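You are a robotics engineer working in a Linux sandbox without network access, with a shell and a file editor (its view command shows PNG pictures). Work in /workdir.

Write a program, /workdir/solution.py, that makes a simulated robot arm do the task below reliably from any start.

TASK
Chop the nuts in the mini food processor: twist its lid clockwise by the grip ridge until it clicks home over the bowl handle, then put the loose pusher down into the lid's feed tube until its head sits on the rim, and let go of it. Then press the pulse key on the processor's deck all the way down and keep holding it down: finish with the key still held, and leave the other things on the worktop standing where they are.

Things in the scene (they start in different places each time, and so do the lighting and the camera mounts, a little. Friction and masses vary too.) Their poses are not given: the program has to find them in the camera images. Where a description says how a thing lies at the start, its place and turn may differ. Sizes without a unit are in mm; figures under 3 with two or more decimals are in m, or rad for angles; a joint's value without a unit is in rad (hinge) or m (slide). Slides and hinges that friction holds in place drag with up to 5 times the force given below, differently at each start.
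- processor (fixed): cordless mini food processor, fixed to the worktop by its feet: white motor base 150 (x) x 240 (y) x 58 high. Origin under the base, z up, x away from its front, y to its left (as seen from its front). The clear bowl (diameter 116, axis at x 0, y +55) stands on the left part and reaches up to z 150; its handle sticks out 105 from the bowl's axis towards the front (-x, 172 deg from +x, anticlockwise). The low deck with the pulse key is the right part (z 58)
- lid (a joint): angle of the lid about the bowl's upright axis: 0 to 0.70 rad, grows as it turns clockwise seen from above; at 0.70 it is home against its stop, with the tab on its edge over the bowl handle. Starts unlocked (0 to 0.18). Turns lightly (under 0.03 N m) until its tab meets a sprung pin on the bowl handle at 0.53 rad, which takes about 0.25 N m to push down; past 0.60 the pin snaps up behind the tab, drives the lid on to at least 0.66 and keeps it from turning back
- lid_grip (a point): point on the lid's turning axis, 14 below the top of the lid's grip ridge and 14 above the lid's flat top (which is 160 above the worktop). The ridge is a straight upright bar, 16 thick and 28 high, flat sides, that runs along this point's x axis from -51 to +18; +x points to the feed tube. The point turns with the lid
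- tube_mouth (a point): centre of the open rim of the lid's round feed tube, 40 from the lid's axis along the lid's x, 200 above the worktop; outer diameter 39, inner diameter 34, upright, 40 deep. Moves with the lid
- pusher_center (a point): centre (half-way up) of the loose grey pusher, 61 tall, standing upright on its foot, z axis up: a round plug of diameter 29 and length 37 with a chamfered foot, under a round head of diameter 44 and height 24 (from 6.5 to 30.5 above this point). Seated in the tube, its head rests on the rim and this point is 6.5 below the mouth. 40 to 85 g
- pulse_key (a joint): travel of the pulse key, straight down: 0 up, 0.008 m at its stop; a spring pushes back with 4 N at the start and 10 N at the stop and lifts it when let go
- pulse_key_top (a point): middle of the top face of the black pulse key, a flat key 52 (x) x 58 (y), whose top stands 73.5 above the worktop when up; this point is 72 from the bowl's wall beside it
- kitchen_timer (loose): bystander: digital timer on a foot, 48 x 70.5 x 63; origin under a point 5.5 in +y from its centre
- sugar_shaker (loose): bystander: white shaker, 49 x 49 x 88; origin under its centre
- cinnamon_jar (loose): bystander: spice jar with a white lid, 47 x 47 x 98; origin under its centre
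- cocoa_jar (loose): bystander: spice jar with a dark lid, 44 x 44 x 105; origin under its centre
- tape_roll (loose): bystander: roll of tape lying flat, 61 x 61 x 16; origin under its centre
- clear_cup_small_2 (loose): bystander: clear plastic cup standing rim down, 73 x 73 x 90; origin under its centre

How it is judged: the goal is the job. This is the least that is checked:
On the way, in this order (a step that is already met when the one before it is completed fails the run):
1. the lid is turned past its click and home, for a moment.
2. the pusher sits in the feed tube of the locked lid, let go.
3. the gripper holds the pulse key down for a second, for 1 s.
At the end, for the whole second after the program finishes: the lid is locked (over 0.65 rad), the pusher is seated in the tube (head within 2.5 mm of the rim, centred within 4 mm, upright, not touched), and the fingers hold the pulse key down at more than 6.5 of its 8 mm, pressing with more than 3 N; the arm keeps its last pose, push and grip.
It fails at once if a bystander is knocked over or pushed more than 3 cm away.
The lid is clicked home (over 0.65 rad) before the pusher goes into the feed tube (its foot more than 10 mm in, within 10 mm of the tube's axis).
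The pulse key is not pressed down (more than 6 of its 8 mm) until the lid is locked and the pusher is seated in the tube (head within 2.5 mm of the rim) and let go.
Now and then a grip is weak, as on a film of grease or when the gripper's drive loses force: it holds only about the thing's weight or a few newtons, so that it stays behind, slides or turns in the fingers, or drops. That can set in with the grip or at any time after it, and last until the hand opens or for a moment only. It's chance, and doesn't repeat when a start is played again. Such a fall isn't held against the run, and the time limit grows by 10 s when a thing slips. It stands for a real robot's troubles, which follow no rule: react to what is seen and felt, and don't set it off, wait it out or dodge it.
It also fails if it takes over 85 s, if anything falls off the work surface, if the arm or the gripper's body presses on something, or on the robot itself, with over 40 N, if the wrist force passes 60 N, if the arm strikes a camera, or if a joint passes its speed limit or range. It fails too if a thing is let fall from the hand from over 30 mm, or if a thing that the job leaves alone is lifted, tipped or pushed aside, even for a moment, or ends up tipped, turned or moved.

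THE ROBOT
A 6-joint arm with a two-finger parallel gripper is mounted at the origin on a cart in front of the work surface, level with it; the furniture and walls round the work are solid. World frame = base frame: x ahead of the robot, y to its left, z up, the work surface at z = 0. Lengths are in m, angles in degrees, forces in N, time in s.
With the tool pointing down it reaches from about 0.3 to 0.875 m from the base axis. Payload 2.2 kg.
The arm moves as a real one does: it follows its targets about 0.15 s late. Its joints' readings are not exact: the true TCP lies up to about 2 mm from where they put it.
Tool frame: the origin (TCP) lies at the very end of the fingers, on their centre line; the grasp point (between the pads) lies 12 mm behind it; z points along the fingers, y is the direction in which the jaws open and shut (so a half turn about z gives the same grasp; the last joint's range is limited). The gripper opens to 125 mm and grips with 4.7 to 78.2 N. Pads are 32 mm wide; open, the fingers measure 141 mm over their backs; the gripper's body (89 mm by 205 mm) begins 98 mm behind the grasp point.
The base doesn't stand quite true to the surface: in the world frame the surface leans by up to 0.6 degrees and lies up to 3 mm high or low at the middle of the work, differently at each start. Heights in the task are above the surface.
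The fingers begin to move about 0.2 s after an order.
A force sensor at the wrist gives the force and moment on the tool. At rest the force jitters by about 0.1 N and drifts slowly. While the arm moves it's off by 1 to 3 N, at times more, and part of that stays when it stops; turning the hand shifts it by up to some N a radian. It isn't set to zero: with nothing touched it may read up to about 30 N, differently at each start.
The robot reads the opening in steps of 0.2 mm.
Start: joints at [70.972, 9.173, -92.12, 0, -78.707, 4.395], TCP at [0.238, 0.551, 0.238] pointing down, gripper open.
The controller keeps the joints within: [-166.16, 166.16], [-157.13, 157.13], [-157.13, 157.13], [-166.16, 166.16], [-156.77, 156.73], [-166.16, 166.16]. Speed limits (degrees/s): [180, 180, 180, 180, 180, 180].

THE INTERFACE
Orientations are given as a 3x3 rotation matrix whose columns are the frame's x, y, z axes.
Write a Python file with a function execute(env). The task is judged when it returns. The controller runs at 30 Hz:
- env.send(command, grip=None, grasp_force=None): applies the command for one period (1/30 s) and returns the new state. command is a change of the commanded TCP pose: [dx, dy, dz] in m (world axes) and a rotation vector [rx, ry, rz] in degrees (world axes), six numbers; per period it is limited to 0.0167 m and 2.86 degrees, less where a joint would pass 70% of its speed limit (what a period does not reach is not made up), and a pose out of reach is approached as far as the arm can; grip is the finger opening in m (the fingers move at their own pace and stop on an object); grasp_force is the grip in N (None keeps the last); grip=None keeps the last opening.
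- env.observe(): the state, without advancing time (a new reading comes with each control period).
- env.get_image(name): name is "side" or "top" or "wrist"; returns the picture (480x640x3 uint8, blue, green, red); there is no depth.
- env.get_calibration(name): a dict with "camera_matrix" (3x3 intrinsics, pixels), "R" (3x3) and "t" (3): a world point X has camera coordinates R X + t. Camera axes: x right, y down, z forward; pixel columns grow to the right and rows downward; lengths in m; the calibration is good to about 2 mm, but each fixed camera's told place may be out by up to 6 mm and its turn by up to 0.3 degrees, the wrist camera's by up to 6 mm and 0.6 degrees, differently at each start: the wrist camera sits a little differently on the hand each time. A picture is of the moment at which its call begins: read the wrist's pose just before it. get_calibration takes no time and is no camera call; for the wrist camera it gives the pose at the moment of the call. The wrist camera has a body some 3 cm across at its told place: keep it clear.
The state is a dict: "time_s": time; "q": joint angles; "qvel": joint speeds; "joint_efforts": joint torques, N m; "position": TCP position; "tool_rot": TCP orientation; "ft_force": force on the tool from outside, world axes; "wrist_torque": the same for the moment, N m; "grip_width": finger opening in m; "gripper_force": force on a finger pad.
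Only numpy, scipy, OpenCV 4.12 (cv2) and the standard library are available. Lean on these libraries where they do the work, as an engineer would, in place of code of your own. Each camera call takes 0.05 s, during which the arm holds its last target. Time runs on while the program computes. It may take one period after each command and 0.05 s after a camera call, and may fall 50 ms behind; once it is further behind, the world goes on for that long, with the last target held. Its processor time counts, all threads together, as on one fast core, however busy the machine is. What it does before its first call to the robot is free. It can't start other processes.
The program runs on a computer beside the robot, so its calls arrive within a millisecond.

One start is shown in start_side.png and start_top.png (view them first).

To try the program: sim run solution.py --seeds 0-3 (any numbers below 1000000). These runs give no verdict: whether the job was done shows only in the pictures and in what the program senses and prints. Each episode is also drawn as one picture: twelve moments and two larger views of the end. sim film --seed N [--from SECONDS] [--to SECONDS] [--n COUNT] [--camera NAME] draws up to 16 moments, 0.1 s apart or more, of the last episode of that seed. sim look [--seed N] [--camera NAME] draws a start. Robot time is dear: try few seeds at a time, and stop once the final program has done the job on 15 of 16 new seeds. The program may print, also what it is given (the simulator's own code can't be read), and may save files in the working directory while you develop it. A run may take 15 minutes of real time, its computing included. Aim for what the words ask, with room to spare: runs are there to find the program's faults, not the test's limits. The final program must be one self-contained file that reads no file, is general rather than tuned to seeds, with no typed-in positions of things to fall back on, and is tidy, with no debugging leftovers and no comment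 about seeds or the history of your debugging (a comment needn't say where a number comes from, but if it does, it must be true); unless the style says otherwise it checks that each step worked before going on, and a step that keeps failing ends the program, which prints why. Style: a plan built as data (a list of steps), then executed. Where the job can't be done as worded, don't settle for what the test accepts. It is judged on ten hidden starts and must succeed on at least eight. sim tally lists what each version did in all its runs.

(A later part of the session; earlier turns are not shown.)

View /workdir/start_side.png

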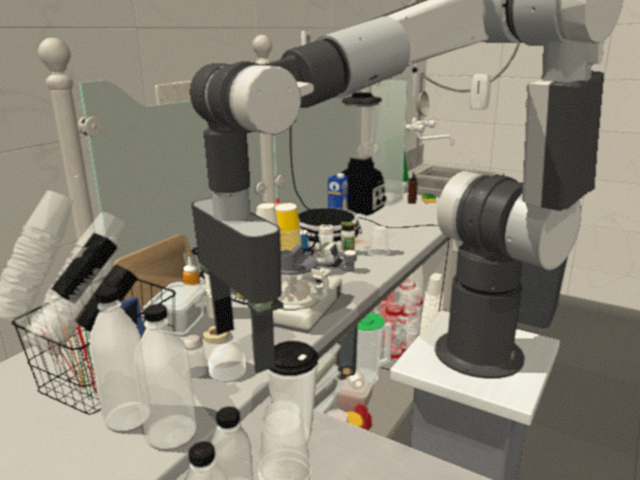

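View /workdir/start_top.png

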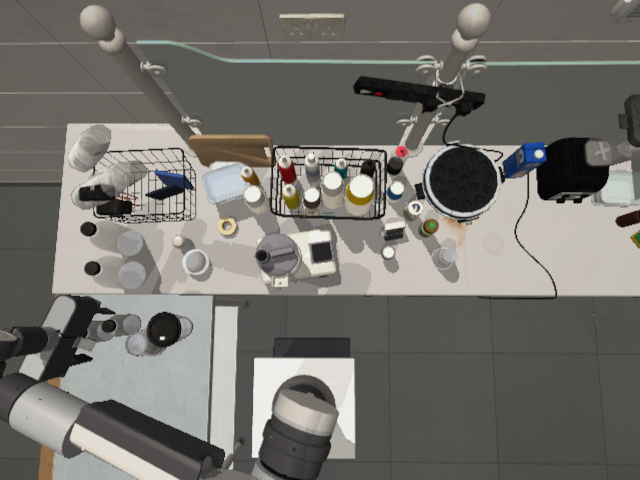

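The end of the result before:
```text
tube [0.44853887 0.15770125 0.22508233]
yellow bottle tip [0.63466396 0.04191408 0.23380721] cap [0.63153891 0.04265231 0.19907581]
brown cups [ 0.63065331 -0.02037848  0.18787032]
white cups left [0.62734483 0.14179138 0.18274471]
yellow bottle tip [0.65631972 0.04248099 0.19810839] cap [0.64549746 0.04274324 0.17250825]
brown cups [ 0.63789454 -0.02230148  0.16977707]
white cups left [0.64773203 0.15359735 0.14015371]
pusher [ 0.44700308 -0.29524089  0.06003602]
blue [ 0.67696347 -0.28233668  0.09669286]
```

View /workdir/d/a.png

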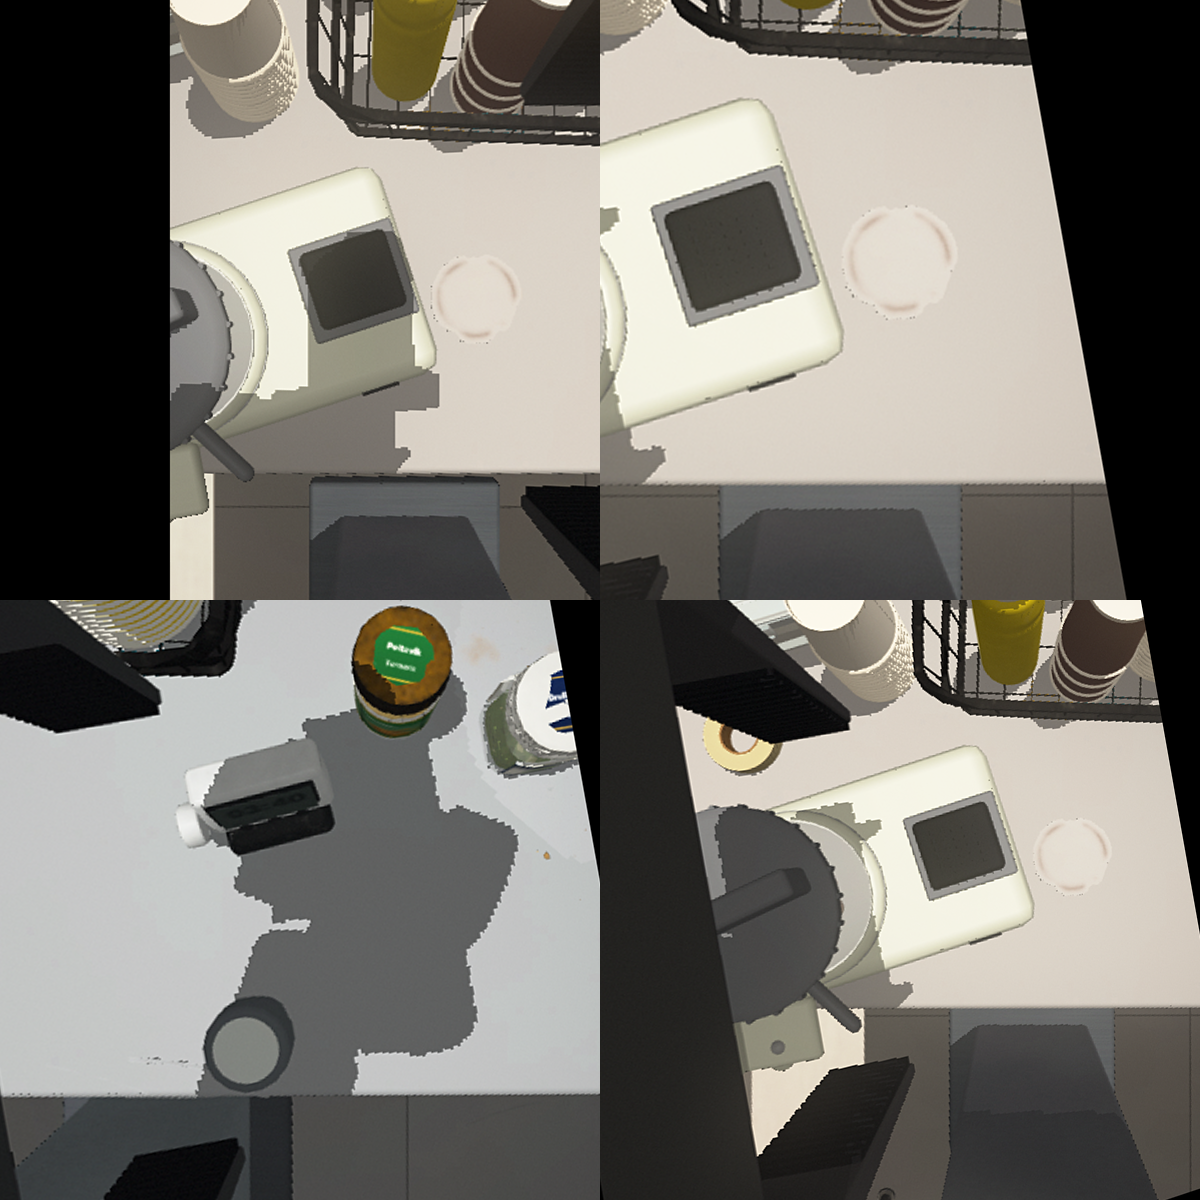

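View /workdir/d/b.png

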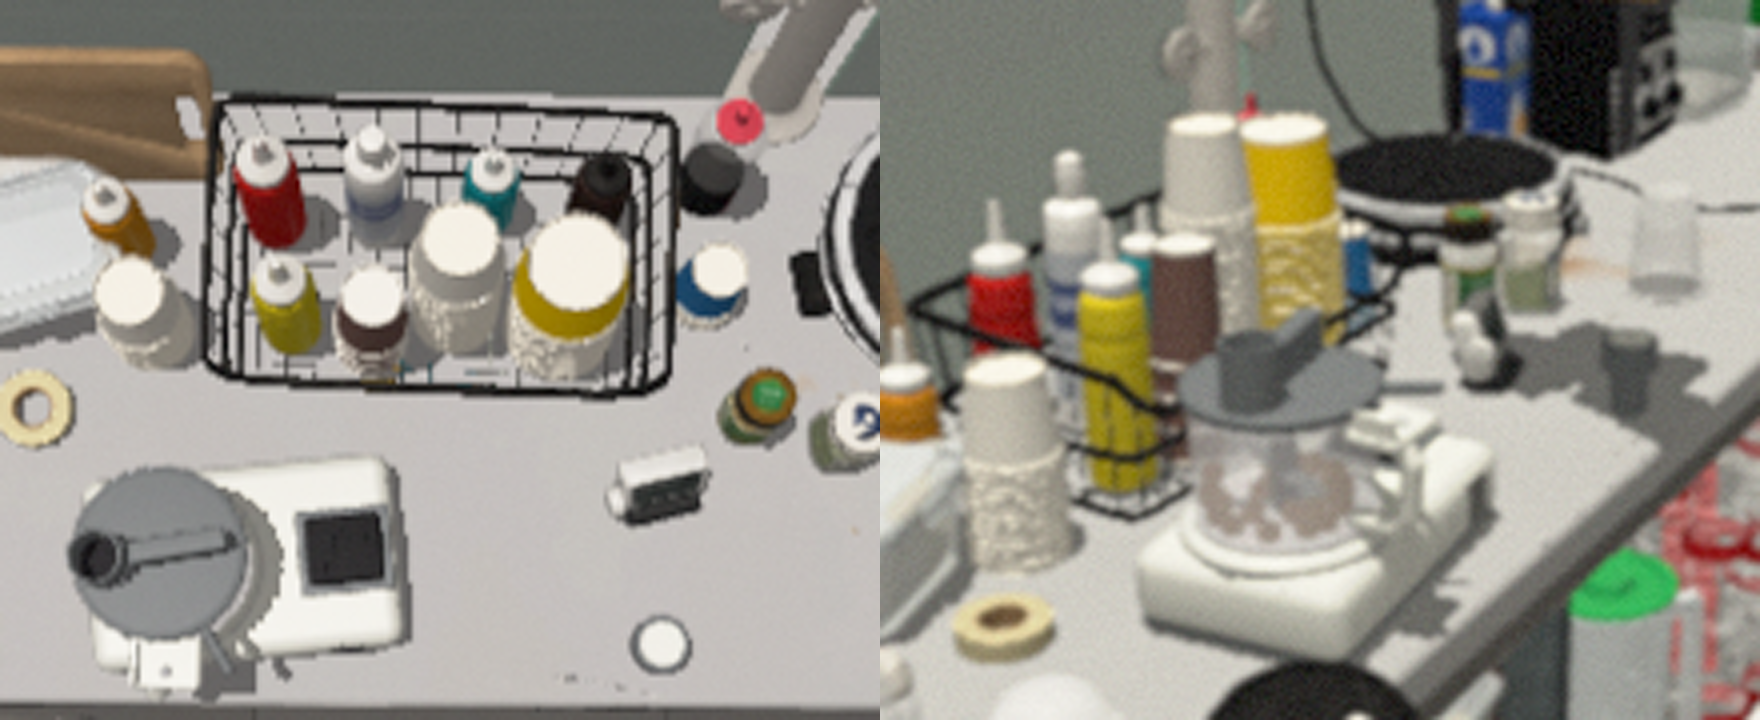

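```bash
cd /workdir; cat > vis.py <<'E'
from dataclasses import dataclass

import cv2
import numpy as np
from scipy.ndimage import maximum_filter
from scipy.optimize import least_squares
from scipy.spatial.transform import Rotation

cv2.setNumThreads(1)

# Sizes of the things (m); heights are above the worktop.
LID_Z, LID_R = 0.160, 0.062
RIDGE_WIDTH = 0.016
TUBE_Z, TUBE_OFFSET, TUBE_IN_R, TUBE_OUT_R = 0.200, 0.040, 0.017, 0.0195
KEY_Z, KEY_HALF, KEY_OFFSET = 0.0735, (0.026, 0.029), 0.130
PUSHER_H, PLUG_H, PLUG_R, HEAD_R, DISC_R = 0.061, 0.037, 0.0145, 0.022, 0.0165
WORK_CENTRE, WORK_HALF = (0.51, 0.0), (0.19, 0.60)


def unit(angle):
    """Horizontal unit vector(s) at `angle` degrees from +x."""
    a = np.radians(angle)
    return np.stack([np.cos(a), np.sin(a)], -1)


def bearing(v):
    return np.degrees(np.arctan2(v[1], v[0]))


def wrap(angle):
    return (angle + 180.0) % 360.0 - 180.0


@dataclass
class Camera:
    K: np.ndarray
    R: np.ndarray
    t: np.ndarray

    @property
    def centre(self):
        return -self.R.T @ self.t

    def project(self, points):
        h = (np.asarray(points) @ self.R.T + self.t) @ self.K.T
        return h[..., :2] / h[..., 2:]

    def corrected(self, error):
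        """This camera with its mount turned by error[:3] and shifted by error[3:]."""
        turn = Rotation.from_rotvec(error[:3]).as_matrix()
        return Camera(self.K, turn @ self.R, turn @ self.t + error[3:])


class Patch:
    """A picture redrawn on the horizontal plane at height z: rows along x, columns along y."""

    def __init__(self, view, z, centre, half, step):
        n = np.round(np.broadcast_to(half, 2) / step).astype(int)
        self.step, self.z, self.origin = step, z, np.asarray(centre[:2]) - n * step
        cam, size = view.camera, (2 * n[1] + 1, 2 * n[0] + 1)
        plane = np.array([[0, step, self.origin[0]], [step, 0, self.origin[1]], [0, 0, z], [0, 0, 1]])
        H = cam.K @ np.c_[cam.R, cam.t] @ plane
        flags = cv2.INTER_LINEAR | cv2.WARP_INVERSE_MAP
        self.light = cv2.warpPerspective(view.light, H, size, flags=flags, borderMode=cv2.BORDER_REPLICATE)
        self.seen = cv2.warpPerspective(view.seen, H, size, flags=flags)
        smooth = cv2.GaussianBlur(self.light, (0, 0), 0.8)
        self.gx = cv2.Sobel(smooth, cv2.CV_32F, 0, 1, scale=0.125) * self.seen
        self.gy = cv2.Sobel(smooth, cv2.CV_32F, 1, 0, scale=0.125) * self.seen

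    def place(self, index):
        return self.origin + np.asarray(index) * self.step

    def sample(self, layer, xy):
        index = ((np.atleast_2d(xy) - self.origin) / self.step).astype(np.float32)
        index = index.reshape(len(index), -1, 2)
        out = cv2.remap(layer, index[..., 1], index[..., 0], cv2.INTER_LINEAR)
        return out.reshape(np.shape(xy)[:-1])

    def match(self, outline, soft=0.03):
        """For each place, how well edges there agree (-1 to 1) with an outline's points and dark-to-light normals."""
        points, normals = outline
        n = int(np.abs(points).max() / self.step) + 2
        index = np.round(points / self.step).astype(int) + n
        strength = np.hypot(self.gx, self.gy) + soft
        score = 0
        for axis, g in enumerate((self.gx, self.gy)):
            kernel = np.zeros((2 * n + 1, 2 * n + 1), np.float32)
            np.add.at(kernel, tuple(index.T), normals[:, axis] / len(points))
            score = score + cv2.filter2D(g / strength, -1, kernel, borderType=cv2.BORDER_CONSTANT)
        return score

    def peaks(self, score, count, apart):
        index = np.argwhere(score == maximum_filter(score, int(apart / self.step) | 1))
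        index = index[np.argsort(-score[tuple(index.T)])[:count]]
        return [(self.place(i), float(score[tuple(i)])) for i in index]


def circle(radius, sign=1, count=120):
    """Outline of a disc that is darker (sign 1) or lighter (sign -1) than its surroundings."""
    out = unit(np.arange(count) * 360.0 / count)
    return radius * out, sign * out


def rectangle(half, yaw, count=24):
    """Outline of a dark rectangle, without its corners."""
    axes = unit(np.array([yaw, yaw + 90.0]))
    run = np.linspace(-0.8, 0.8, count)[:, None]
    sides = [(s * half[i] * axes[i] + run * half[1 - i] * axes[1 - i], np.tile(s * axes[i], (count, 1)))
             for i in (0, 1) for s in (1, -1)]
    return join(*sides)


def join(*outlines):
    return tuple(np.vstack(part) for part in zip(*outlines))


LID = circle(LID_R, 1, 240)
RIM = join(circle(TUBE_IN_R - 0.0002, 1), circle(TUBE_OUT_R + 0.0002, -1))
DISC = circle(DISC_R, -1)


@dataclass
class Sighting:
    point: np.ndarray  # where the line of sight meets the assumed height
    scale: float       # apparent size over true size
    share: float       # part of the outline that was found


def sight(view, outline, guess, reach, step=0.0005):
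    """Find a horizontal outline within `reach` of the 3D point `guess`."""
    points, normals = outline
    size = np.abs(points).max()
    coarse = Patch(view, guess[2], guess, size + reach + 0.004, 2 * step)
    score = coarse.match(outline)
    index = np.moveaxis(np.indices(score.shape), 0, -1)
    score[np.linalg.norm(coarse.place(index) - guess[:2], axis=-1) > reach] = -1
    centre = coarse.place(np.unravel_index(score.argmax(), score.shape))
    patch = Patch(view, guess[2], centre, 1.1 * size + 0.008, step)
    fit = np.r_[centre, 1.0]
    design = np.c_[normals, np.sum(points * normals, 1)]
    rows = np.arange(len(points))
    for span in (0.003 + 0.03 * size, 0.002, 0.0012):
        offsets = np.arange(-span, span + 1e-9, step / 2)
        xy = (fit[:2] + fit[2] * points)[:, None] + offsets[:, None] * normals[:, None]
        slope = patch.sample(patch.gx, xy) * normals[:, :1] + patch.sample(patch.gy, xy) * normals[:, 1:]
        best = slope.argmax(1).clip(1, len(offsets) - 2)
        a, b, c = (slope[rows, best + k] for k in (-1, 0, 1))
        ok = (b > 0.012) & (b >= a) & (b > c)
        if ok.sum() < 12:
            return Sighting(np.r_[centre, guess[2]], 1.0, 0.0)
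        shift = offsets[best[ok]] + step / 4 * ((a - c)[ok] / (a - 2 * b + c)[ok])
        result = least_squares(lambda x: (design[ok] @ x - shift) * 1e3, np.zeros(3), jac=lambda x: design[ok] * 1e3,
                               loss="cauchy", f_scale=0.3, x_scale=[1e-3, 1e-3, 1e-3 / size])
        fit += result.x
    return Sighting(np.r_[fit[:2], guess[2]], fit[2], np.sum(np.abs(result.fun) < 0.6) / len(points))


def spot_processor(view):
    """Rough lid centre, tube mouth and key top in an overhead picture."""
    lids = Patch(view, LID_Z, WORK_CENTRE, WORK_HALF, 0.002)
    keys = Patch(view, KEY_Z, WORK_CENTRE, WORK_HALF, 0.002)
    tubes = Patch(view, TUBE_Z, WORK_CENTRE, WORK_HALF, 0.002)
    angles = np.arange(-180.0, 180.0, 1.5)
    shapes = np.array([rectangle(KEY_HALF, a + 90, 8) for a in angles])
    strength = np.hypot(keys.gx, keys.gy) + 0.05
    found = []
    for centre, lid_score in lids.peaks(lids.match(LID), 8, 0.04):
        places = centre + KEY_OFFSET * unit(angles)
        xy = places[:, None] + shapes[:, 0]
        key_score = (keys.sample(keys.gx / strength, xy) * shapes[:, 1, :, 0]
                     + keys.sample(keys.gy / strength, xy) * shapes[:, 1, :, 1]).mean(1)
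        found.append((lid_score + key_score.max(), centre, places[key_score.argmax()]))
    score, centre, key = max(found, key=lambda f: f[0])
    places = centre + TUBE_OFFSET * unit(angles)
    bore = tubes.sample(tubes.light, places[:, None] + circle(0.009, count=12)[0]).mean(1)
    return score, np.r_[centre, LID_Z], np.r_[places[bore.argmin()], TUBE_Z], np.r_[key, KEY_Z]


def spot_pushers(view, z, count=4):
    """Places in an overhead picture that look most like the pusher's light disc in its darker head."""
    patch = Patch(view, z, WORK_CENTRE, WORK_HALF, 0.0015)
    score = patch.match(circle(DISC_R, -1), 0.02) + 0.5 * patch.match(circle(HEAD_R + 0.002, 1), 0.02)
    rough = cv2.blur(np.hypot(patch.gx, patch.gy), (11, 11))
    return patch.peaks(score - 5 * rough, count, 0.04)
E
cat > t1.py <<'E'
from vis import *
import pickle,glob,time
class V:
    def __init__(s,cal,im):
        s.camera=Camera(cal['camera_matrix'],cal['R'],cal['t']);s.light=np.log(cv2.cvtColor(im,cv2.COLOR_BGR2GRAY).astype(np.float32)+10);s.seen=np.ones(im.shape[:2],np.float32)
if __name__=='__main__':
  D=pickle.load(open('d/p1_1166.pkl','rb'));cal=D['top'][0]
  out=[]
  for f in sorted(glob.glob('d/tops/*'),key=lambda f:int(f[12:-4])):
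    im=cv2.imread(f);v=V(cal,im);t=time.time()
    sc,l,tb,k=spot_processor(v);ps=spot_pushers(v,.061)
    print(round(time.time()-t,2),round(sc,2),l[:2].round(3),k[:2].round(3),round(bearing(k-l)+90),round(bearing(tb-l)-bearing(k-l)-90),ps[0][0].round(3),[round(p[1],2) for p in ps])
    o=cv2.resize(im,None,fx=1.5,fy=1.5)
    for p,c in [(l,(0,0,255)),(tb,(0,255,0)),(k,(255,0,0)),(np.r_[ps[0][0],.061],(255,0,255)),(np.r_[ps[1][0],.061],(0,255,255))]:
        cv2.circle(o,tuple((v.camera.project(p)*1.5).astype(int).tolist()),3,c,-1)
    out.append(o[255:480,225:735])
  cv2.imwrite('d/a.png',np.vstack([np.hstack(out[i:i+3]) for i in range(0,24,3)]))
E
python3 t1.py
```

View /workdir/d/a.png

```text
0.07 1.38 [0.468 0.07 ] [ 0.438 -0.056] -14 93 [ 0.516 -0.237] [1.2, 0.88, 0.71, 0.58]
0.07 1.59 [0.44 0.11] [ 0.43 -0.02] -4 96 [ 0.491 -0.294] [1.15, 0.89, 0.8, 0.57]
0.07 1.47 [0.478 0.116] [ 0.464 -0.013] -6 87 [ 0.414 -0.367] [1.22, 0.93, 0.82, 0.64]
0.07 1.54 [0.466 0.128] [ 0.469 -0.002] 2 94 [ 0.519 -0.363] [1.18, 0.93, 0.71, 0.66]
0.07 1.28 [0.43  0.094] [ 0.46  -0.032] 13 96 [ 0.465 -0.144] [1.18, 0.91, 0.71, 0.6]
0.07 1.37 [0.478 0.146] [0.435 0.023] -20 86 [ 0.502 -0.217] [1.14, 0.92, 0.8, 0.61]
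0.07 1.43 [0.472 0.158] [0.455 0.029] -7 94 [ 0.38  -0.201] [1.2, 0.9, 0.73, 0.73]
0.07 1.47 [0.44  0.174] [0.426 0.045] -6 95 [ 0.525 -0.236] [1.21, 0.85, 0.81, 0.74]
0.07 1.39 [0.476 0.122] [ 0.436 -0.002] -18 92 [ 0.492 -0.361] [1.23, 0.9, 0.69, 0.58]
0.07 1.43 [0.458 0.192] [0.418 0.068] -18 96 [ 0.491 -0.237] [1.24, 0.92, 0.77, 0.54]
0.07 1.47 [0.47  0.126] [0.436 0.   ] -15 96 [ 0.473 -0.378] [1.08, 0.76, 0.66, 0.63]
0.07 1.28 [0.462 0.138] [0.409 0.019] -24 92 [ 0.372 -0.162] [1.19, 0.92, 0.78, 0.67]
0.07 1.43 [0.424 0.098] [ 0.417 -0.032] -3 90 [ 0.477 -0.138] [1.24, 0.91, 0.78, 0.65]
0.07 0.95 [0.452 0.212] [0.476 0.084] 10 93 [ 0.393 -0.144] [1.18, 0.78, 0.74, 0.55]
0.07 1.4 [0.468 0.034] [ 0.454 -0.095] -6 96 [ 0.508 -0.273] [1.15, 0.93, 0.75, 0.64]
0.07 1.17 [0.454 0.106] [ 0.434 -0.022] -9 100 [ 0.41  -0.176] [0.88, 0.84, 0.77, 0.61]
0.07 1.35 [0.434 0.162] [0.448 0.033] 6 94 [ 0.363 -0.225] [1.24, 0.93, 0.77, 0.57]
0.07 1.4 [0.468 0.052] [ 0.448 -0.076] -9 86 [ 0.454 -0.435] [1.2, 0.89, 0.75, 0.66]
0.07 1.37 [0.424 0.15 ] [0.434 0.02 ] 4 93 [ 0.48  -0.172] [1.2, 0.93, 0.75, 0.6]
0.07 1.52 [0.438 0.148] [0.411 0.021] -12 101 [ 0.436 -0.201] [1.24, 0.94, 0.77, 0.6]
0.07 1.32 [0.45  0.052] [ 0.47  -0.076] 9 90 [ 0.376 -0.331] [1.11, 0.87, 0.73, 0.66]
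0.07 1.0 [0.448 0.054] [ 0.475 -0.073] 12 86 [ 0.5   -0.216] [1.17, 0.93, 0.75, 0.62]
0.07 1.36 [0.45  0.174] [0.433 0.045] -7 90 [ 0.426 -0.138] [1.22, 0.94, 0.85, 0.71]
0.07 1.57 [0.436 0.08 ] [ 0.402 -0.046] -15 92 [ 0.412 -0.169] [1.23, 0.85, 0.8, 0.59]
```

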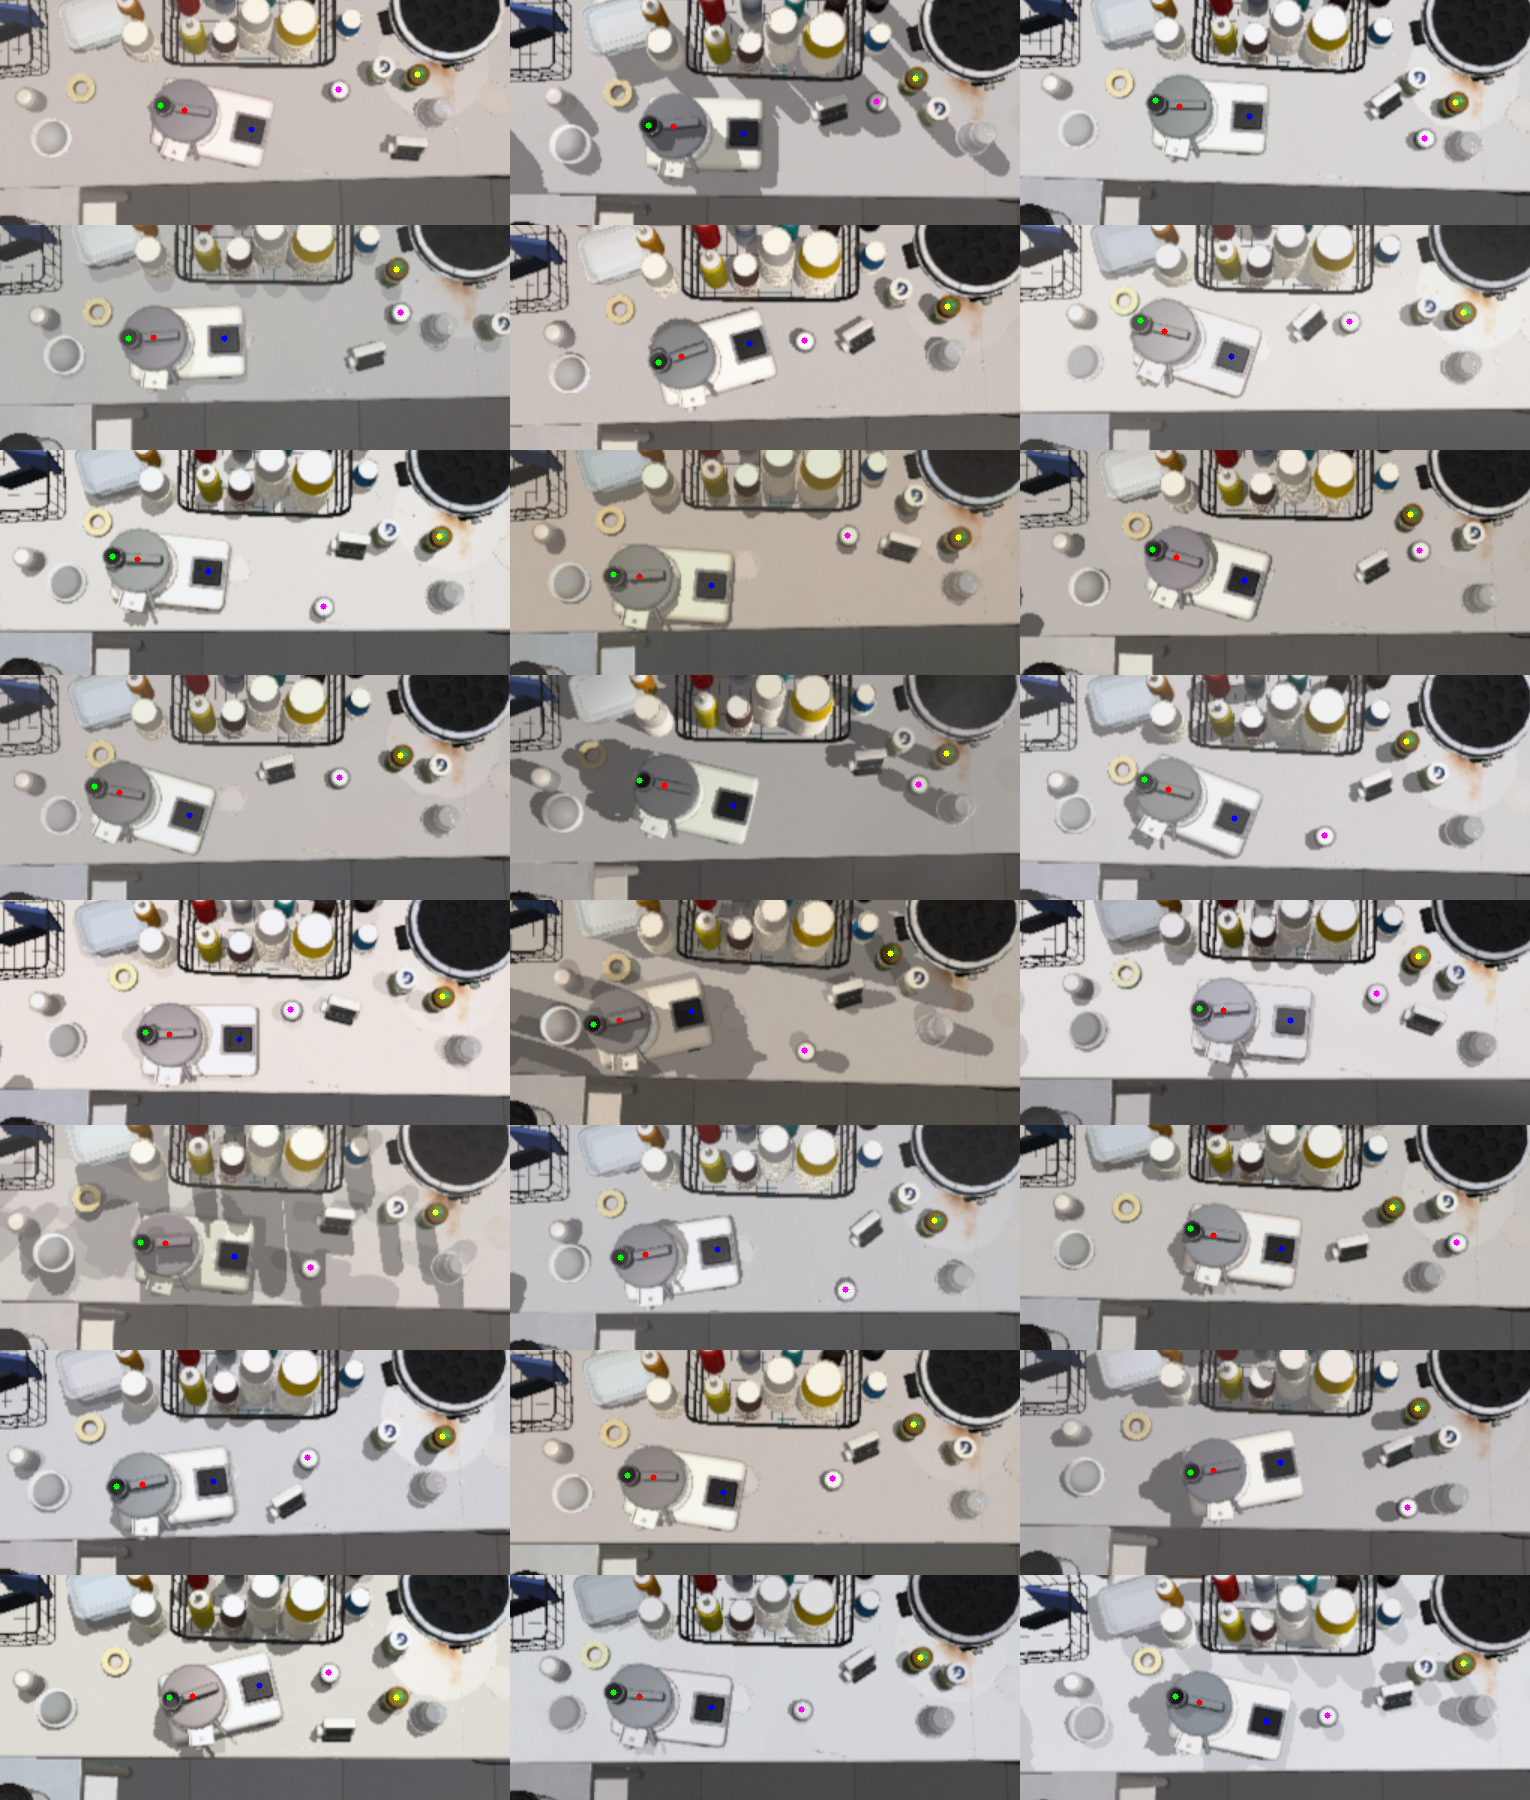

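```bash
cd /workdir; cat > act.py <<'E'


class StepFailed(Exception):
    pass


def hand_down(heading, lean=0.0):
    """Tool orientation pointing down with its x axis at `heading`, rolled by `lean` about that axis."""
    return Rotation.from_euler("ZX", [heading, 180.0 + lean], degrees=True).as_matrix()


class Arm:
    """Smooth, guarded Cartesian moves on top of the incremental controller."""
    RATE = 30.0

    def __init__(self, env):
        self.env = env
        self.state = env.observe()
        self.sync()
        self.force_zero, self.torque_zero = self.state["ft_force"], self.state["wrist_torque"]

    position = property(lambda self: self.state["position"])
    rotation = property(lambda self: self.state["tool_rot"])
    heading = property(lambda self: bearing(self.rotation[:, 0]))
    width = property(lambda self: self.state["grip_width"])
    force = property(lambda self: self.state["ft_force"] - self.force_zero)
    torque = property(lambda self: self.state["wrist_torque"] - self.torque_zero)

    def sync(self):
        """Take the resting pose as the commanded one."""
        self.p, self.R = self.position.copy(), self.rotation.copy()

    def tick(self, p=None, R=None, **grip):
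        p = self.p if p is None else np.array(p, float)
        R = self.R if R is None else R
        turn = Rotation.from_matrix(R @ self.R.T).as_rotvec(degrees=True)
        self.state = self.env.send(np.r_[p - self.p, turn], **grip)
        self.p, self.R = p, R

    def wait(self, seconds):
        for _ in range(round(seconds * self.RATE)):
            self.tick()

    def rest(self):
        """Wait until the arm stands still."""
        trail = []
        for _ in range(30):
            self.tick()
            trail.append(np.r_[self.position, 0.1 * self.rotation[:, 0]])
            if len(trail) > 6 and np.ptp(trail[-4:], axis=0).max() < 0.00025:
                break

    def tare(self):
        readings = []
        for _ in range(4):
            self.tick()
            readings.append((self.state["ft_force"], self.state["wrist_torque"]))
        self.force_zero, self.torque_zero = np.mean(readings, 0)

    def glide(self, p, R=None, speed=0.30, until=None):
        """Straight move with soft ends; stops early and returns True once `until()` holds."""
        p0, R0, p = self.p, self.R, np.asarray(p, float)
        R = R0 if R is None else R
        spin = wrap(bearing(R[:, 0])) - wrap(bearing(R0[:, 0]))
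        tilt = Rotation.from_matrix((Rotation.from_euler("z", spin, degrees=True).as_matrix() @ R0).T @ R).as_rotvec()
        length, angle = np.linalg.norm(p - p0), np.hypot(spin, np.degrees(np.linalg.norm(tilt)))
        cruise = max(length / speed, angle / 75.0, 1e-3)
        ramp = np.hanning(int(np.clip(50 * max(length / cruise, angle / cruise / 300), 2, 10)) + 2)
        pace = np.convolve(np.ones(int(np.ceil(cruise * self.RATE))), ramp[1:-1])
        for u in np.cumsum(pace) / pace.sum():
            self.tick(p0 + u * (p - p0), Rotation.from_euler("z", u * spin, degrees=True).as_matrix()
                      @ R0 @ Rotation.from_rotvec(u * tilt).as_matrix())
            if until and until():
                return True
        return False

    def go(self, p, R=None, speed=0.30):
        """Move through free space and come to rest there."""
        R = self.R if R is None else R
        self.glide(p, R, speed)
        self.rest()
        self.sync()
        if np.linalg.norm(self.p - p) > 0.02:
            raise StepFailed(f"the arm did not reach {np.round(p, 3)}")
        if np.linalg.norm(self.p - p) > 0.0015:
            self.glide(p, R)
            self.rest()

    def rise(self, z, speed=0.25):
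        if self.p[2] < z:
            self.glide([*self.p[:2], z], speed=speed)

    def lower(self, z, speed, limit):
        """Go straight down to z; True if a force over `limit` stopped the move."""
        touched = lambda: np.linalg.norm(self.force) > limit
        if self.glide([*self.p[:2], z], speed=speed, until=touched):
            self.tick(self.position)
            return True
        for _ in range(6):
            self.tick()
            if touched():
                return True
        return False

    def jaws(self, width, force=None):
        """Order an opening and wait until the fingers have stopped."""
        self.tick(grip=width, grasp_force=force)
        trail = []
        for _ in range(75):
            self.tick()
            trail.append(self.width)
            if len(trail) > 10 and np.ptp(trail[-4:]) < 0.0003:
                break


class View:
    """One picture with its camera; `seen` is 0 where the hand hides the scene."""

    def __init__(self, env, name, error=np.zeros(6)):
        state, told = env.observe(), env.get_calibration(name)
        self.image = env.get_image(name)
        self.told = Camera(*(np.array(told[k]) for k in ("camera_matrix", "R", "t")))
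        self.camera = self.told.corrected(error)
        self.tcp, self.tool = state["position"], state["tool_rot"]
        self.light = np.log(cv2.cvtColor(self.image, cv2.COLOR_BGR2GRAY).astype(np.float32) + 10)
        self.seen = np.ones_like(self.light)
        if name == "wrist":
            gap = state["grip_width"] / 2
            for ys, xs, zs in (((gap, gap + 0.010), (-0.016, 0.016), (0, -0.11)),
                               ((-gap, -gap - 0.010), (-0.016, 0.016), (0, -0.11)),
                               ((-0.1, 0.1), (-0.06, 0.014), (-0.11,))):
                box = np.array([(x, y, z) for x in xs for y in ys for z in zs])
                hull = cv2.convexHull(self.camera.project(self.tcp + box @ self.tool.T).astype(np.int32))
                cv2.fillConvexPoly(self.seen, hull, 0)
            self.seen = cv2.erode(self.seen, np.ones((9, 9), np.uint8))


class Survey:
    """Fits named points, the worktop's height and the wrist camera's mounting error to all sightings."""

    def __init__(self):
        self.error, self.floor = np.zeros(6), 0.0
        self.points, self.heights, self.sightings = {}, {}, []

    def expect(self, name, xy, height, spread=0.001):
        """Start a point afresh, `height` (give or take `spread`) above the worktop."""
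        self.points[name] = np.r_[xy[:2], height + self.floor]
        self.heights[name] = (height, spread)
        self.sightings = [s for s in self.sightings if s[0] != name]

    def add(self, name, view, seen, pixel_spread, depth_spread):
        depth = (view.camera.R @ seen.point + view.camera.t)[2] / seen.scale
        self.sightings.append((name, view.told, np.r_[view.camera.project(seen.point), depth],
                               np.array([pixel_spread, pixel_spread, depth_spread * depth])))

    def solve(self):
        names = sorted({s[0] for s in self.sightings})
        which = [names.index(s[0]) for s in self.sightings]
        R, t = np.array([s[1].R for s in self.sightings]), np.array([s[1].t for s in self.sightings])
        K = self.sightings[0][1].K
        measured, spread = (np.array([s[k] for s in self.sightings]) for k in (2, 3))
        height, slack = np.array([self.heights[n] for n in names]).T

        def residuals(x):
            points = x[7:].reshape(-1, 3)
            local = Rotation.from_rotvec(x[:3]).apply(np.einsum("nij,nj->ni", R, points[which]) + t) + x[3:6]
            model = np.c_[(local @ K.T)[:, :2] / local[:, 2:], local[:, 2]]
            return np.r_[((model - measured) / spread).ravel(), (points[:, 2] - height - x[6]) / slack,
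                         x[:3] / 0.006, x[3:6] / 0.004, x[6] / 0.003]

        start = np.r_[self.error, self.floor, np.ravel([self.points[n] for n in names])]
        result = least_squares(residuals, start, loss="soft_l1", f_scale=2.0, x_scale=0.001, ftol=1e-4, max_nfev=30)
        self.error, self.floor = result.x[:6], result.x[6]
        self.points.update(zip(names, result.x[7:].reshape(-1, 3)))
        self.res = result.fun


HOME_BEARING = 58.0
TRAVEL_Z = 0.30
GRIP_DEPTH = 0.030


class Job:
    def __init__(self, env):
        self.env, self.arm, self.survey = env, Arm(env), Survey()
        self.points = self.survey.points
        told = View(env, "wrist")
        self.lens = told.tool.T @ (told.told.centre - told.tcp)

    yaw = property(lambda self: bearing(self.points["lid"] - self.points["key"]) - 90.0)
    ridge = property(lambda self: bearing(self.points["tube"] - self.points["lid"]))

    def look(self):
        return View(self.env, "wrist", self.survey.error)

    def look_from(self, xy, z, heading):
        """Picture taken with the lens above xy and the fingertips at height z."""
        R = hand_down(heading)
        self.arm.go(np.r_[xy[:2] - (R @ self.lens)[:2], z], R)
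        return self.look()

    def measure(self, view, name, reach):
        outline, pixel_spread, depth_spread = {
            "lid": (LID, 0.7, 0.008), "tube": (RIM, 0.4, 0.02), "pusher": (DISC, 0.4, 0.02),
            "key": (rectangle(KEY_HALF, self.yaw), 1.2, 0.2)}[name]
        seen = sight(view, outline, self.points[name], reach)
        print(f"   {name} {np.round(seen.point*1e3,1)} scale {seen.scale:.3f} share {seen.share:.2f}")
        good = seen.share > 0.35 and abs(seen.scale - 1) < 0.1
        if good:
            self.survey.add(name, view, seen, pixel_spread, depth_spread)
        return good

    def dump(self):
        s = self.survey
        print("   err", np.round(np.degrees(s.error[:3]), 2), np.round(s.error[3:] * 1e3, 1), "floor", round(s.floor * 1e3, 1),
              {k: np.round(v * 1e3, 1).tolist() for k, v in s.points.items()}, "maxres", np.abs(s.res).max().round(1), 'yaw', round(self.yaw,1), 'ridge', round(self.ridge-self.yaw,1), 'off', np.linalg.norm((self.points['tube']-self.points['lid'])[:2]).round(4), np.linalg.norm((self.points['key']-self.points['lid'])[:2]).round(4))

    def find_things(self):
        self.overhead = View(self.env, "top")
        score, lid, tube, key = spot_processor(self.overhead)
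        for name, point in (("lid", lid), ("tube", tube), ("key", key)):
            self.survey.expect(name, point, point[2])
        self.arm.rise(0.35)

    def survey_processor(self):
        yaw = self.yaw
        for heading, along, z in ((-75, -0.05, 0.34), (10, 0.0, 0.28), (92, 0.03, 0.24)):
            view = self.look_from(self.points["lid"][:2] + along * unit(yaw + 90), z, yaw + heading)
            for name in ("lid", "tube", "key"):
                self.measure(view, name, 0.022)
            self.survey.solve()
            self.dump()

    def twist_lid(self):
        arm = self.arm
        axis, start = self.points["lid"].copy(), self.ridge
        arm.tick(grip=0.045, grasp_force=15)
        above = np.r_[axis[:2] - 0.012 * unit(start), axis[2] + 0.055]
        arm.go(above, hand_down(start))
        arm.tare()
        if arm.lower(axis[2] + 0.008, 0.06, 10):
            raise StepFailed("the fingers met something on their way to the ridge")
        arm.tare()
        arm.jaws(0.0, 15)
        print("   ridge", arm.width, arm.force.round(1), arm.torque.round(2))
        arm.tick(grasp_force=45)
        heading, home = start, self.yaw + HOME_BEARING
        give = np.zeros(3)
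        base = arm.p - np.r_[-0.012 * unit(start), 0]
        while heading > home - 7:
            heading -= (25 if heading > home + 14 else 8) / 30
            f = arm.force
            give += 1e-5 * np.sign(f) * np.maximum(np.abs(f) - 2, 0)
            arm.tick(base + give + np.r_[-0.012 * unit(heading), 0], hand_down(heading))
            if arm.torque[2] > 0.75:
                break
        print("   stop", round(heading - self.yaw, 1), round(arm.heading - self.yaw, 1), arm.torque.round(2), arm.force.round(1), arm.width, give.round(4))
        arm.tick(R=hand_down(arm.heading + 0.5))
        arm.jaws(0.045)
        arm.rise(0.23)
        self.survey.points["tube0"] = self.points["tube"]
        self.survey.heights["tube0"] = self.survey.heights["tube"]
        self.survey.sightings = [(("tube0" if s[0] == "tube" else s[0]),) + s[1:] for s in self.survey.sightings]
        self.survey.expect("tube", axis[:2] + TUBE_OFFSET * unit(arm.heading), TUBE_Z)
        arm.tick(grip=0.1)
        view = self.look_from(self.points["tube"], 0.235, home)
        for name in ("lid", "tube", "key"):
            self.measure(view, name, 0.02)
        self.survey.solve()
        self.dump()

    def pick(self):
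        arm = self.arm
        xy, score = spot_pushers(self.overhead, PUSHER_H)[0]
        self.survey.expect("pusher", xy, PUSHER_H, 0.003)
        arm.rise(TRAVEL_Z)
        for z, off in ((0.28, 0.06), (0.16, 0)):
            view = self.look_from(self.points["pusher"][:2] + [0, off], z, 0)
            self.measure(view, "pusher", 0.025)
            self.survey.solve()
            self.dump()
        top = self.points["pusher"]
        arm.tick(grip=0.058, grasp_force=20)
        arm.go(top + [0, 0, 0.06])
        self.measure(self.look(), "pusher", 0.005)
        self.survey.solve()
        self.dump()
        top = self.points["pusher"]
        arm.go(top + [0, 0, 0.06])
        arm.tare()
        print("   touch", arm.lower(top[2] - GRIP_DEPTH, 0.08, 8))
        arm.jaws(0.0, 25)
        print("   grip", arm.width, arm.force.round(1), arm.state["gripper_force"])
        self.held()
        arm.rise(0.28)

    def held(self):
        view = self.look()
        seen = sight(view, DISC, view.tcp + [0, 0, GRIP_DEPTH], 0.015)
        point = view.camera.centre + (seen.point - view.camera.centre) / seen.scale
        print("   held", (view.tool.T @ (seen.point - view.tcp) * 1e3).round(1), (view.tool.T @ (point - view.tcp) * 1e3).round(1), seen.share)
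        return view, seen.point - view.tcp

    def insert(self):
        arm = self.arm
        tube = self.points["tube"]
        home = self.ridge
        seat = tube[2] - PLUG_H + PUSHER_H - GRIP_DEPTH
        arm.go(np.r_[tube[:2] - 0.035 * unit(home), 0.28], hand_down(home))
        view, offset = self.held()
        self.measure(view, "tube", 0.005)
        self.survey.solve()
        self.dump()
        tube = self.points["tube"]
        arm.go(np.r_[tube[:2] - offset[:2], seat + PLUG_H + 0.012])
        arm.tare()
        self.held()
        t = arm.lower(seat + 0.006, 0.03, 6) or arm.lower(seat - 0.008, 0.008, 4)
        print("   seat", t, round((arm.position[2] - seat) * 1e3, 1), arm.force.round(1))
        arm.jaws(0.07)
        arm.rise(0.27)
        self.survey.expect("pusher", tube, TUBE_Z + PUSHER_H - PLUG_H, 0.02)
        self.measure(self.look_from(tube, 0.27, home), "pusher", 0.01)

    def press(self):
        arm = self.arm
        arm.tick(grip=0.0, grasp_force=30)
        key = self.points["key"]
        R = hand_down(self.yaw + 90, 12)
        arm.go(key + [0, 0, 0.2], R)
        arm.go(key + [0, 0, 0.015], R, 0.2)
        arm.tare()
        while arm.force[2] < 16 and arm.p[2] > key[2] - 0.02:
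            arm.tick(arm.p - [0, 0, 0.0003])
        arm.wait(1.5)
        print("   key", round((arm.position[2] - key[2]) * 1e3, 1), round((arm.p[2] - key[2]) * 1e3, 1), arm.force.round(1))


def execute(env):
    job = Job(env)
    for step in (job.find_things, job.survey_processor, job.twist_lid, job.pick, job.insert, job.press):
        print(step.__name__, round(env.observe()["time_s"], 1))
        step()
E
cat > rec.py <<'E'


_execute = execute
class _Rec:
    def __init__(s, env): s.env=env; s.log=[]; s.pics=[]
    def send(s,c,**k):
        r=s.env.send(c,**k); s.log.append((np.array(c),k,r)); return r
    def observe(s): return s.env.observe()
    def get_calibration(s,n): return s.env.get_calibration(n)
    def get_image(s,n):
        st,c=s.env.observe(),s.env.get_calibration(n); im=s.env.get_image(n); s.pics.append((n,st,c,im)); return im
def execute(env):
    import pickle
    r=_Rec(env); tag='%05d'%(int(abs(env.observe()['ft_force'][0])*1e7)%100000); print('tag',tag)
    try: _execute(r)
    finally: pickle.dump((r.log,r.pics),open(f'd/r_{tag}.pkl','wb'))
E
python3 -c "
from scipy.spatial.transform import Rotation as R
print(R.from_euler('ZX',[90,192],degrees=True).as_matrix().round(2))"
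cat vis.py act.py rec.py > dev.py; sim run dev.py --seeds 0-1
```

```text
[[ 0.    0.98 -0.21]
 [ 1.   -0.    0.  ]
 [ 0.   -0.21 -0.98]]
seed 0: ran (40.17 s, 0.05 s of it while the program computed)
  peaks (forces smoothed over 0.04 s; joint_speed as a share of its limit): {'wrist_N': 21.14, 'joint_speed': 0.51}
  printed:
    tag 97292
    find_things 0.1
    survey_processor 0.9
       lid [452.6 129.2 160. ] scale 1.014 share 0.72
       tube [445.1 169.6 200. ] scale 1.011 share 0.66
       key [466.9   1.1  73.5] scale 1.004 share 1.00
       err [-0.02 -0.   -0.  ] [-0.   0.5 -2.4] floor 1.4 {'lid': [452.7, 128.6, 161.5], 'tube': [445.3, 168.5, 201.4], 'key': [466.8, 1.5, 74.9]} maxres 0.6 yaw 6.4 ridge 94.2 off 0.0406 0.1278
       lid [448.7 123.8 161.5] scale 1.001 share 0.80
       tube [441.9 162.8 201.4] scale 1.004 share 0.55
       key [461.9  -3.2  74.9] scale 0.984 share 0.75
       err [-0.12 -0.22 -0.04] [ 0.6  4.4 -1.8] floor 1.5 {'lid': [453.4, 124.3, 161.5], 'tube': [446.3, 163.6, 201.6], 'key': [467.0, -3.1, 74.9]} maxres 1.1 yaw 6.1 ridge 94.0 off 0.04 0.1281
       lid [453.2 125.  161.5] scale 0.999 share 0.81
       tube [446.6 164.  201.6] scale 1.004 share 0.53
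       key [466.7  -3.7  74.9] scale 0.987 share 0.78
       err [-0.12 -0.39  0.01] [ 1.7  4.2 -1.7] floor 1.4 {'lid': [453.1, 124.6, 161.3], 'tube': [446.2, 163.8, 201.6], 'key': [466.9, -3.4, 74.9]} maxres 1.1 yaw 6.2 ridge 93.9 off 0.0399 0.1287
    twist_lid 7.8
       ridge 0.015957 [ 0.3 -0.2 -0.7] [-0.04 -0.27 -0.02]
       stop 57.6 59.2 [ 0.22 -0.39  0.97] [ 4.3  1.4 -2.4] 0.015957 [0.0013 0.     0.0002]
       lid [453.3 124.8 161.3] scale 1.001 share 0.86
       tube [469.3 160.9 201.4] scale 1.006 share 0.51
       key [4.666e+02 4.000e-01 7.490e+01] scale 0.985 share 0.77
       err [-0.01 -0.4   0.07] [ 1.7  4.8 -1.6] floor 1.4 {'lid': [453.2, 124.7, 161.3], 'tube': [469.3, 161.0, 201.5], 'key': [466.8, -2.7, 74.7], 'tube0': [446.1, 163.9, 201.7]} maxres 2.1 yaw 6.1 ridge 59.9 off 0.0397 0.1281
    pick 15.4
       pusher [ 395.4 -247.5   62.4] scale 0.998 share 0.96
       err [-0.01 -0.4   0.07] [ 1.7  4.8 -1.6] floor 1.4 {'lid': [453.2, 124.7, 161.3], 'tube': [469.3, 161.0, 201.4], 'key': [466.8, -2.7, 74.7], 'tube0': [446.1, 163.9, 201.7], 'pusher': [395.4, -247.6, 62.3]} maxres 2.1 yaw 6.1 ridge 59.9 off 0.0397 0.1281
       pusher [ 395.5 -247.4   62.3] scale 1.001 share 1.00
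       err [-0.03 -0.39  0.11] [ 1.6  4.7 -1.6] floor 1.4 {'lid': [453.2, 124.7, 161.3], 'tube': [469.3, 161.0, 201.5], 'key': [466.9, -2.6, 74.7], 'tube0': [446.1, 163.9, 201.7], 'pusher': [395.5, -247.4, 62.6]} maxres 2.2 yaw 6.2 ridge 59.9 off 0.0397 0.1281
       pusher [ 396.1 -247.6   62.6] scale 0.997 share 1.00
       err [-0.09 -0.36  0.02] [ 1.5  4.3 -1.5] floor 1.3 {'lid': [453.2, 124.7, 161.3], 'tube': [469.3, 160.9, 201.4], 'key': [466.8, -2.8, 74.6], 'tube0': [446.2, 163.9, 201.6], 'pusher': [395.6, -247.6, 61.3]} maxres 2.2 yaw 6.1 ridge 59.9 off 0.0397 0.1281
       touch False
       grip 0.04334 [-0.1  0.1  0.6] 24.998224924056558
       held [ -0.3   0.4 -30. ] [ -0.2   0.4 -30.2] 0.8416666666666667
    insert 24.1
       held [ -0.3   0.5 -30. ] [ -0.2   0.5 -30.2] 0.8416666666666667
       tube [469.5 160.4 201.4] scale 0.991 share 0.64
       err [-0.13 -0.31 -0.03] [ 1.3  4.1 -1.7] floor 1.4 {'lid': [453.2, 124.6, 161.3], 'tube': [469.4, 160.7, 201.7], 'key': [466.7, -2.7, 74.7], 'tube0': [446.2, 163.8, 201.7], 'pusher': [395.6, -247.6, 61.2]} maxres 2.3 yaw 6.0 ridge 59.7 off 0.0395 0.128
       held [ -0.4   0.5 -30. ] [ -0.4   0.5 -29.8] 0.8416666666666667
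       seat True 1.5 [-1.5  0.2  5.8]
       pusher [469.4 160.9 225.4] scale 1.009 share 1.00
    press 31.9
       key -4.1 -6.8 [-2.8  1.  21. ]
seed 1: ran (41.0 s, 0.05 s of it while the program computed)
  peaks (forces smoothed over 0.04 s; joint_speed as a share of its limit): {'wrist_N': 22.49, 'joint_speed': 0.49}
  printed:
    tag 11664
    find_things 0.1
    survey_processor 0.9
       lid [455.5 209.  160. ] scale 1.004 share 0.80
       tube [438.9 245.8 200. ] scale 0.991 share 0.74
       key [494.7  87.1  73.5] scale 1.006 share 0.84
       err [ 0. -0. -0.] [ 0.   0.1 -0.4] floor 0.2 {'lid': [455.5, 208.9, 160.3], 'tube': [439.0, 245.7, 200.2], 'key': [494.7, 87.2, 73.7]} maxres 0.5 yaw 17.8 ridge 96.4 off 0.0404 0.1278
       lid [447.1 206.2 160.3] scale 0.998 share 0.77
       tube [430.6 242.5 200.2] scale 0.996 share 0.57
       key [485.4  86.1  73.7] scale 0.992 share 0.72
       err [ 0.06 -0.27 -0.03] [-3.8  3.9  0.6] floor 0.1 {'lid': [452.7, 203.1, 160.1], 'tube': [436.2, 239.7, 200.1], 'key': [491.4, 81.7, 73.5]} maxres 1.0 yaw 17.7 ridge 96.6 off 0.0402 0.1274
       lid [452.7 203.6 160.1] scale 0.998 share 0.76
       tube [435.6 240.4 200.1] scale 0.965 share 0.60
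       key [492.7  80.3  73.5] scale 0.994 share 0.75
       err [-0.24 -0.36  0.07] [-3.5  1.9  0.9] floor -0.3 {'lid': [452.7, 203.1, 159.9], 'tube': [435.7, 239.8, 199.5], 'key': [492.4, 81.0, 73.2]} maxres 1.5 yaw 18.0 ridge 96.8 off 0.0404 0.1284
    twist_lid 7.7
       ridge 0.015957 [ 1.6  0.5 -0.4] [-0.04 -0.31 -0.04]
       stop 57.7 59.4 [ 0.09 -1.06  0.94] [ 3.9 -0.7 -3.1] 0.015957 [0.0005 0.     0.0002]
       lid [452.9 203.4 159.9] scale 1.000 share 0.81
       tube [461.2 242.9 199.7] scale 0.961 share 0.52
       key [491.9  83.8  73.2] scale 0.992 share 0.74
       err [-0.16 -0.35  0.11] [-3.6  2.2  1.4] floor -0.5 {'lid': [452.7, 203.2, 159.9], 'tube': [461.2, 243.0, 199.2], 'key': [492.3, 81.4, 72.8], 'tube0': [435.7, 239.9, 199.4]} maxres 1.8 yaw 18.0 ridge 60.0 off 0.0407 0.128
    pick 15.6
       pusher [ 446.7 -301.2   60.5] scale 1.014 share 1.00
       err [-0.16 -0.34  0.11] [-3.6  2.3  1.3] floor -0.5 {'lid': [452.7, 203.2, 159.9], 'tube': [461.2, 243.0, 199.3], 'key': [492.3, 81.5, 72.9], 'tube0': [435.7, 239.9, 199.4], 'pusher': [446.7, -301.1, 61.2]} maxres 1.8 yaw 18.0 ridge 60.0 off 0.0407 0.128
       pusher [ 446.5 -299.9   61.2] scale 1.007 share 1.00
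       err [-0.12 -0.22  0.15] [-4.2  2.5  1.1] floor -0.4 {'lid': [452.8, 203.3, 159.9], 'tube': [461.3, 243.0, 199.4], 'key': [492.2, 81.8, 73.0], 'tube0': [435.8, 239.9, 199.5], 'pusher': [446.6, -300.1, 63.6]} maxres 1.9 yaw 18.0 ridge 59.9 off 0.0406 0.1277
       pusher [ 447.1 -300.    63.6] scale 0.998 share 1.00
       err [-0.14 -0.17  0.16] [-4.5  2.4  1.2] floor -0.4 {'lid': [452.8, 203.3, 159.9], 'tube': [461.4, 243.0, 199.3], 'key': [492.2, 81.8, 72.9], 'tube0': [435.8, 239.9, 199.4], 'pusher': [446.7, -300.1, 62.4]} maxres 1.8 yaw 18.0 ridge 59.9 off 0.0406 0.1277
       touch False
       grip 0.04334 [-0.   0.2  0.7] 24.999707111030887
       held [ -0.6   0.1 -30. ] [ -0.5   0.1 -30.2] 0.8916666666666667
    insert 24.5
       held [ -0.5   0.1 -30. ] [ -0.3   0.1 -30.5] 0.8916666666666667
       tube [462.1 242.  199.3] scale 0.980 share 0.56
       err [-0.24 -0.06  0.04] [-5.   2.   0.6] floor -0.2 {'lid': [452.9, 203.2, 159.8], 'tube': [461.7, 242.5, 200.1], 'key': [491.9, 82.0, 73.1], 'tube0': [436.0, 239.8, 199.5], 'pusher': [446.6, -300.1, 62.1]} maxres 2.1 yaw 17.8 ridge 59.4 off 0.0403 0.1274
       held [ -0.6   0.2 -30. ] [ -0.7   0.2 -29.8] 0.875
       seat True 2.0 [-1.2 -0.2  5.8]
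       pusher [462.2 242.5 223.8] scale 1.005 share 1.00
    press 32.5
       key -5.8 -8.9 [-3.2  1.4 22.1]
seed 0 drawn, picture: /workdir/pics/film_12_0.png
seed 1 drawn, picture: /workdir/pics/film_12_1.png
2 run
```

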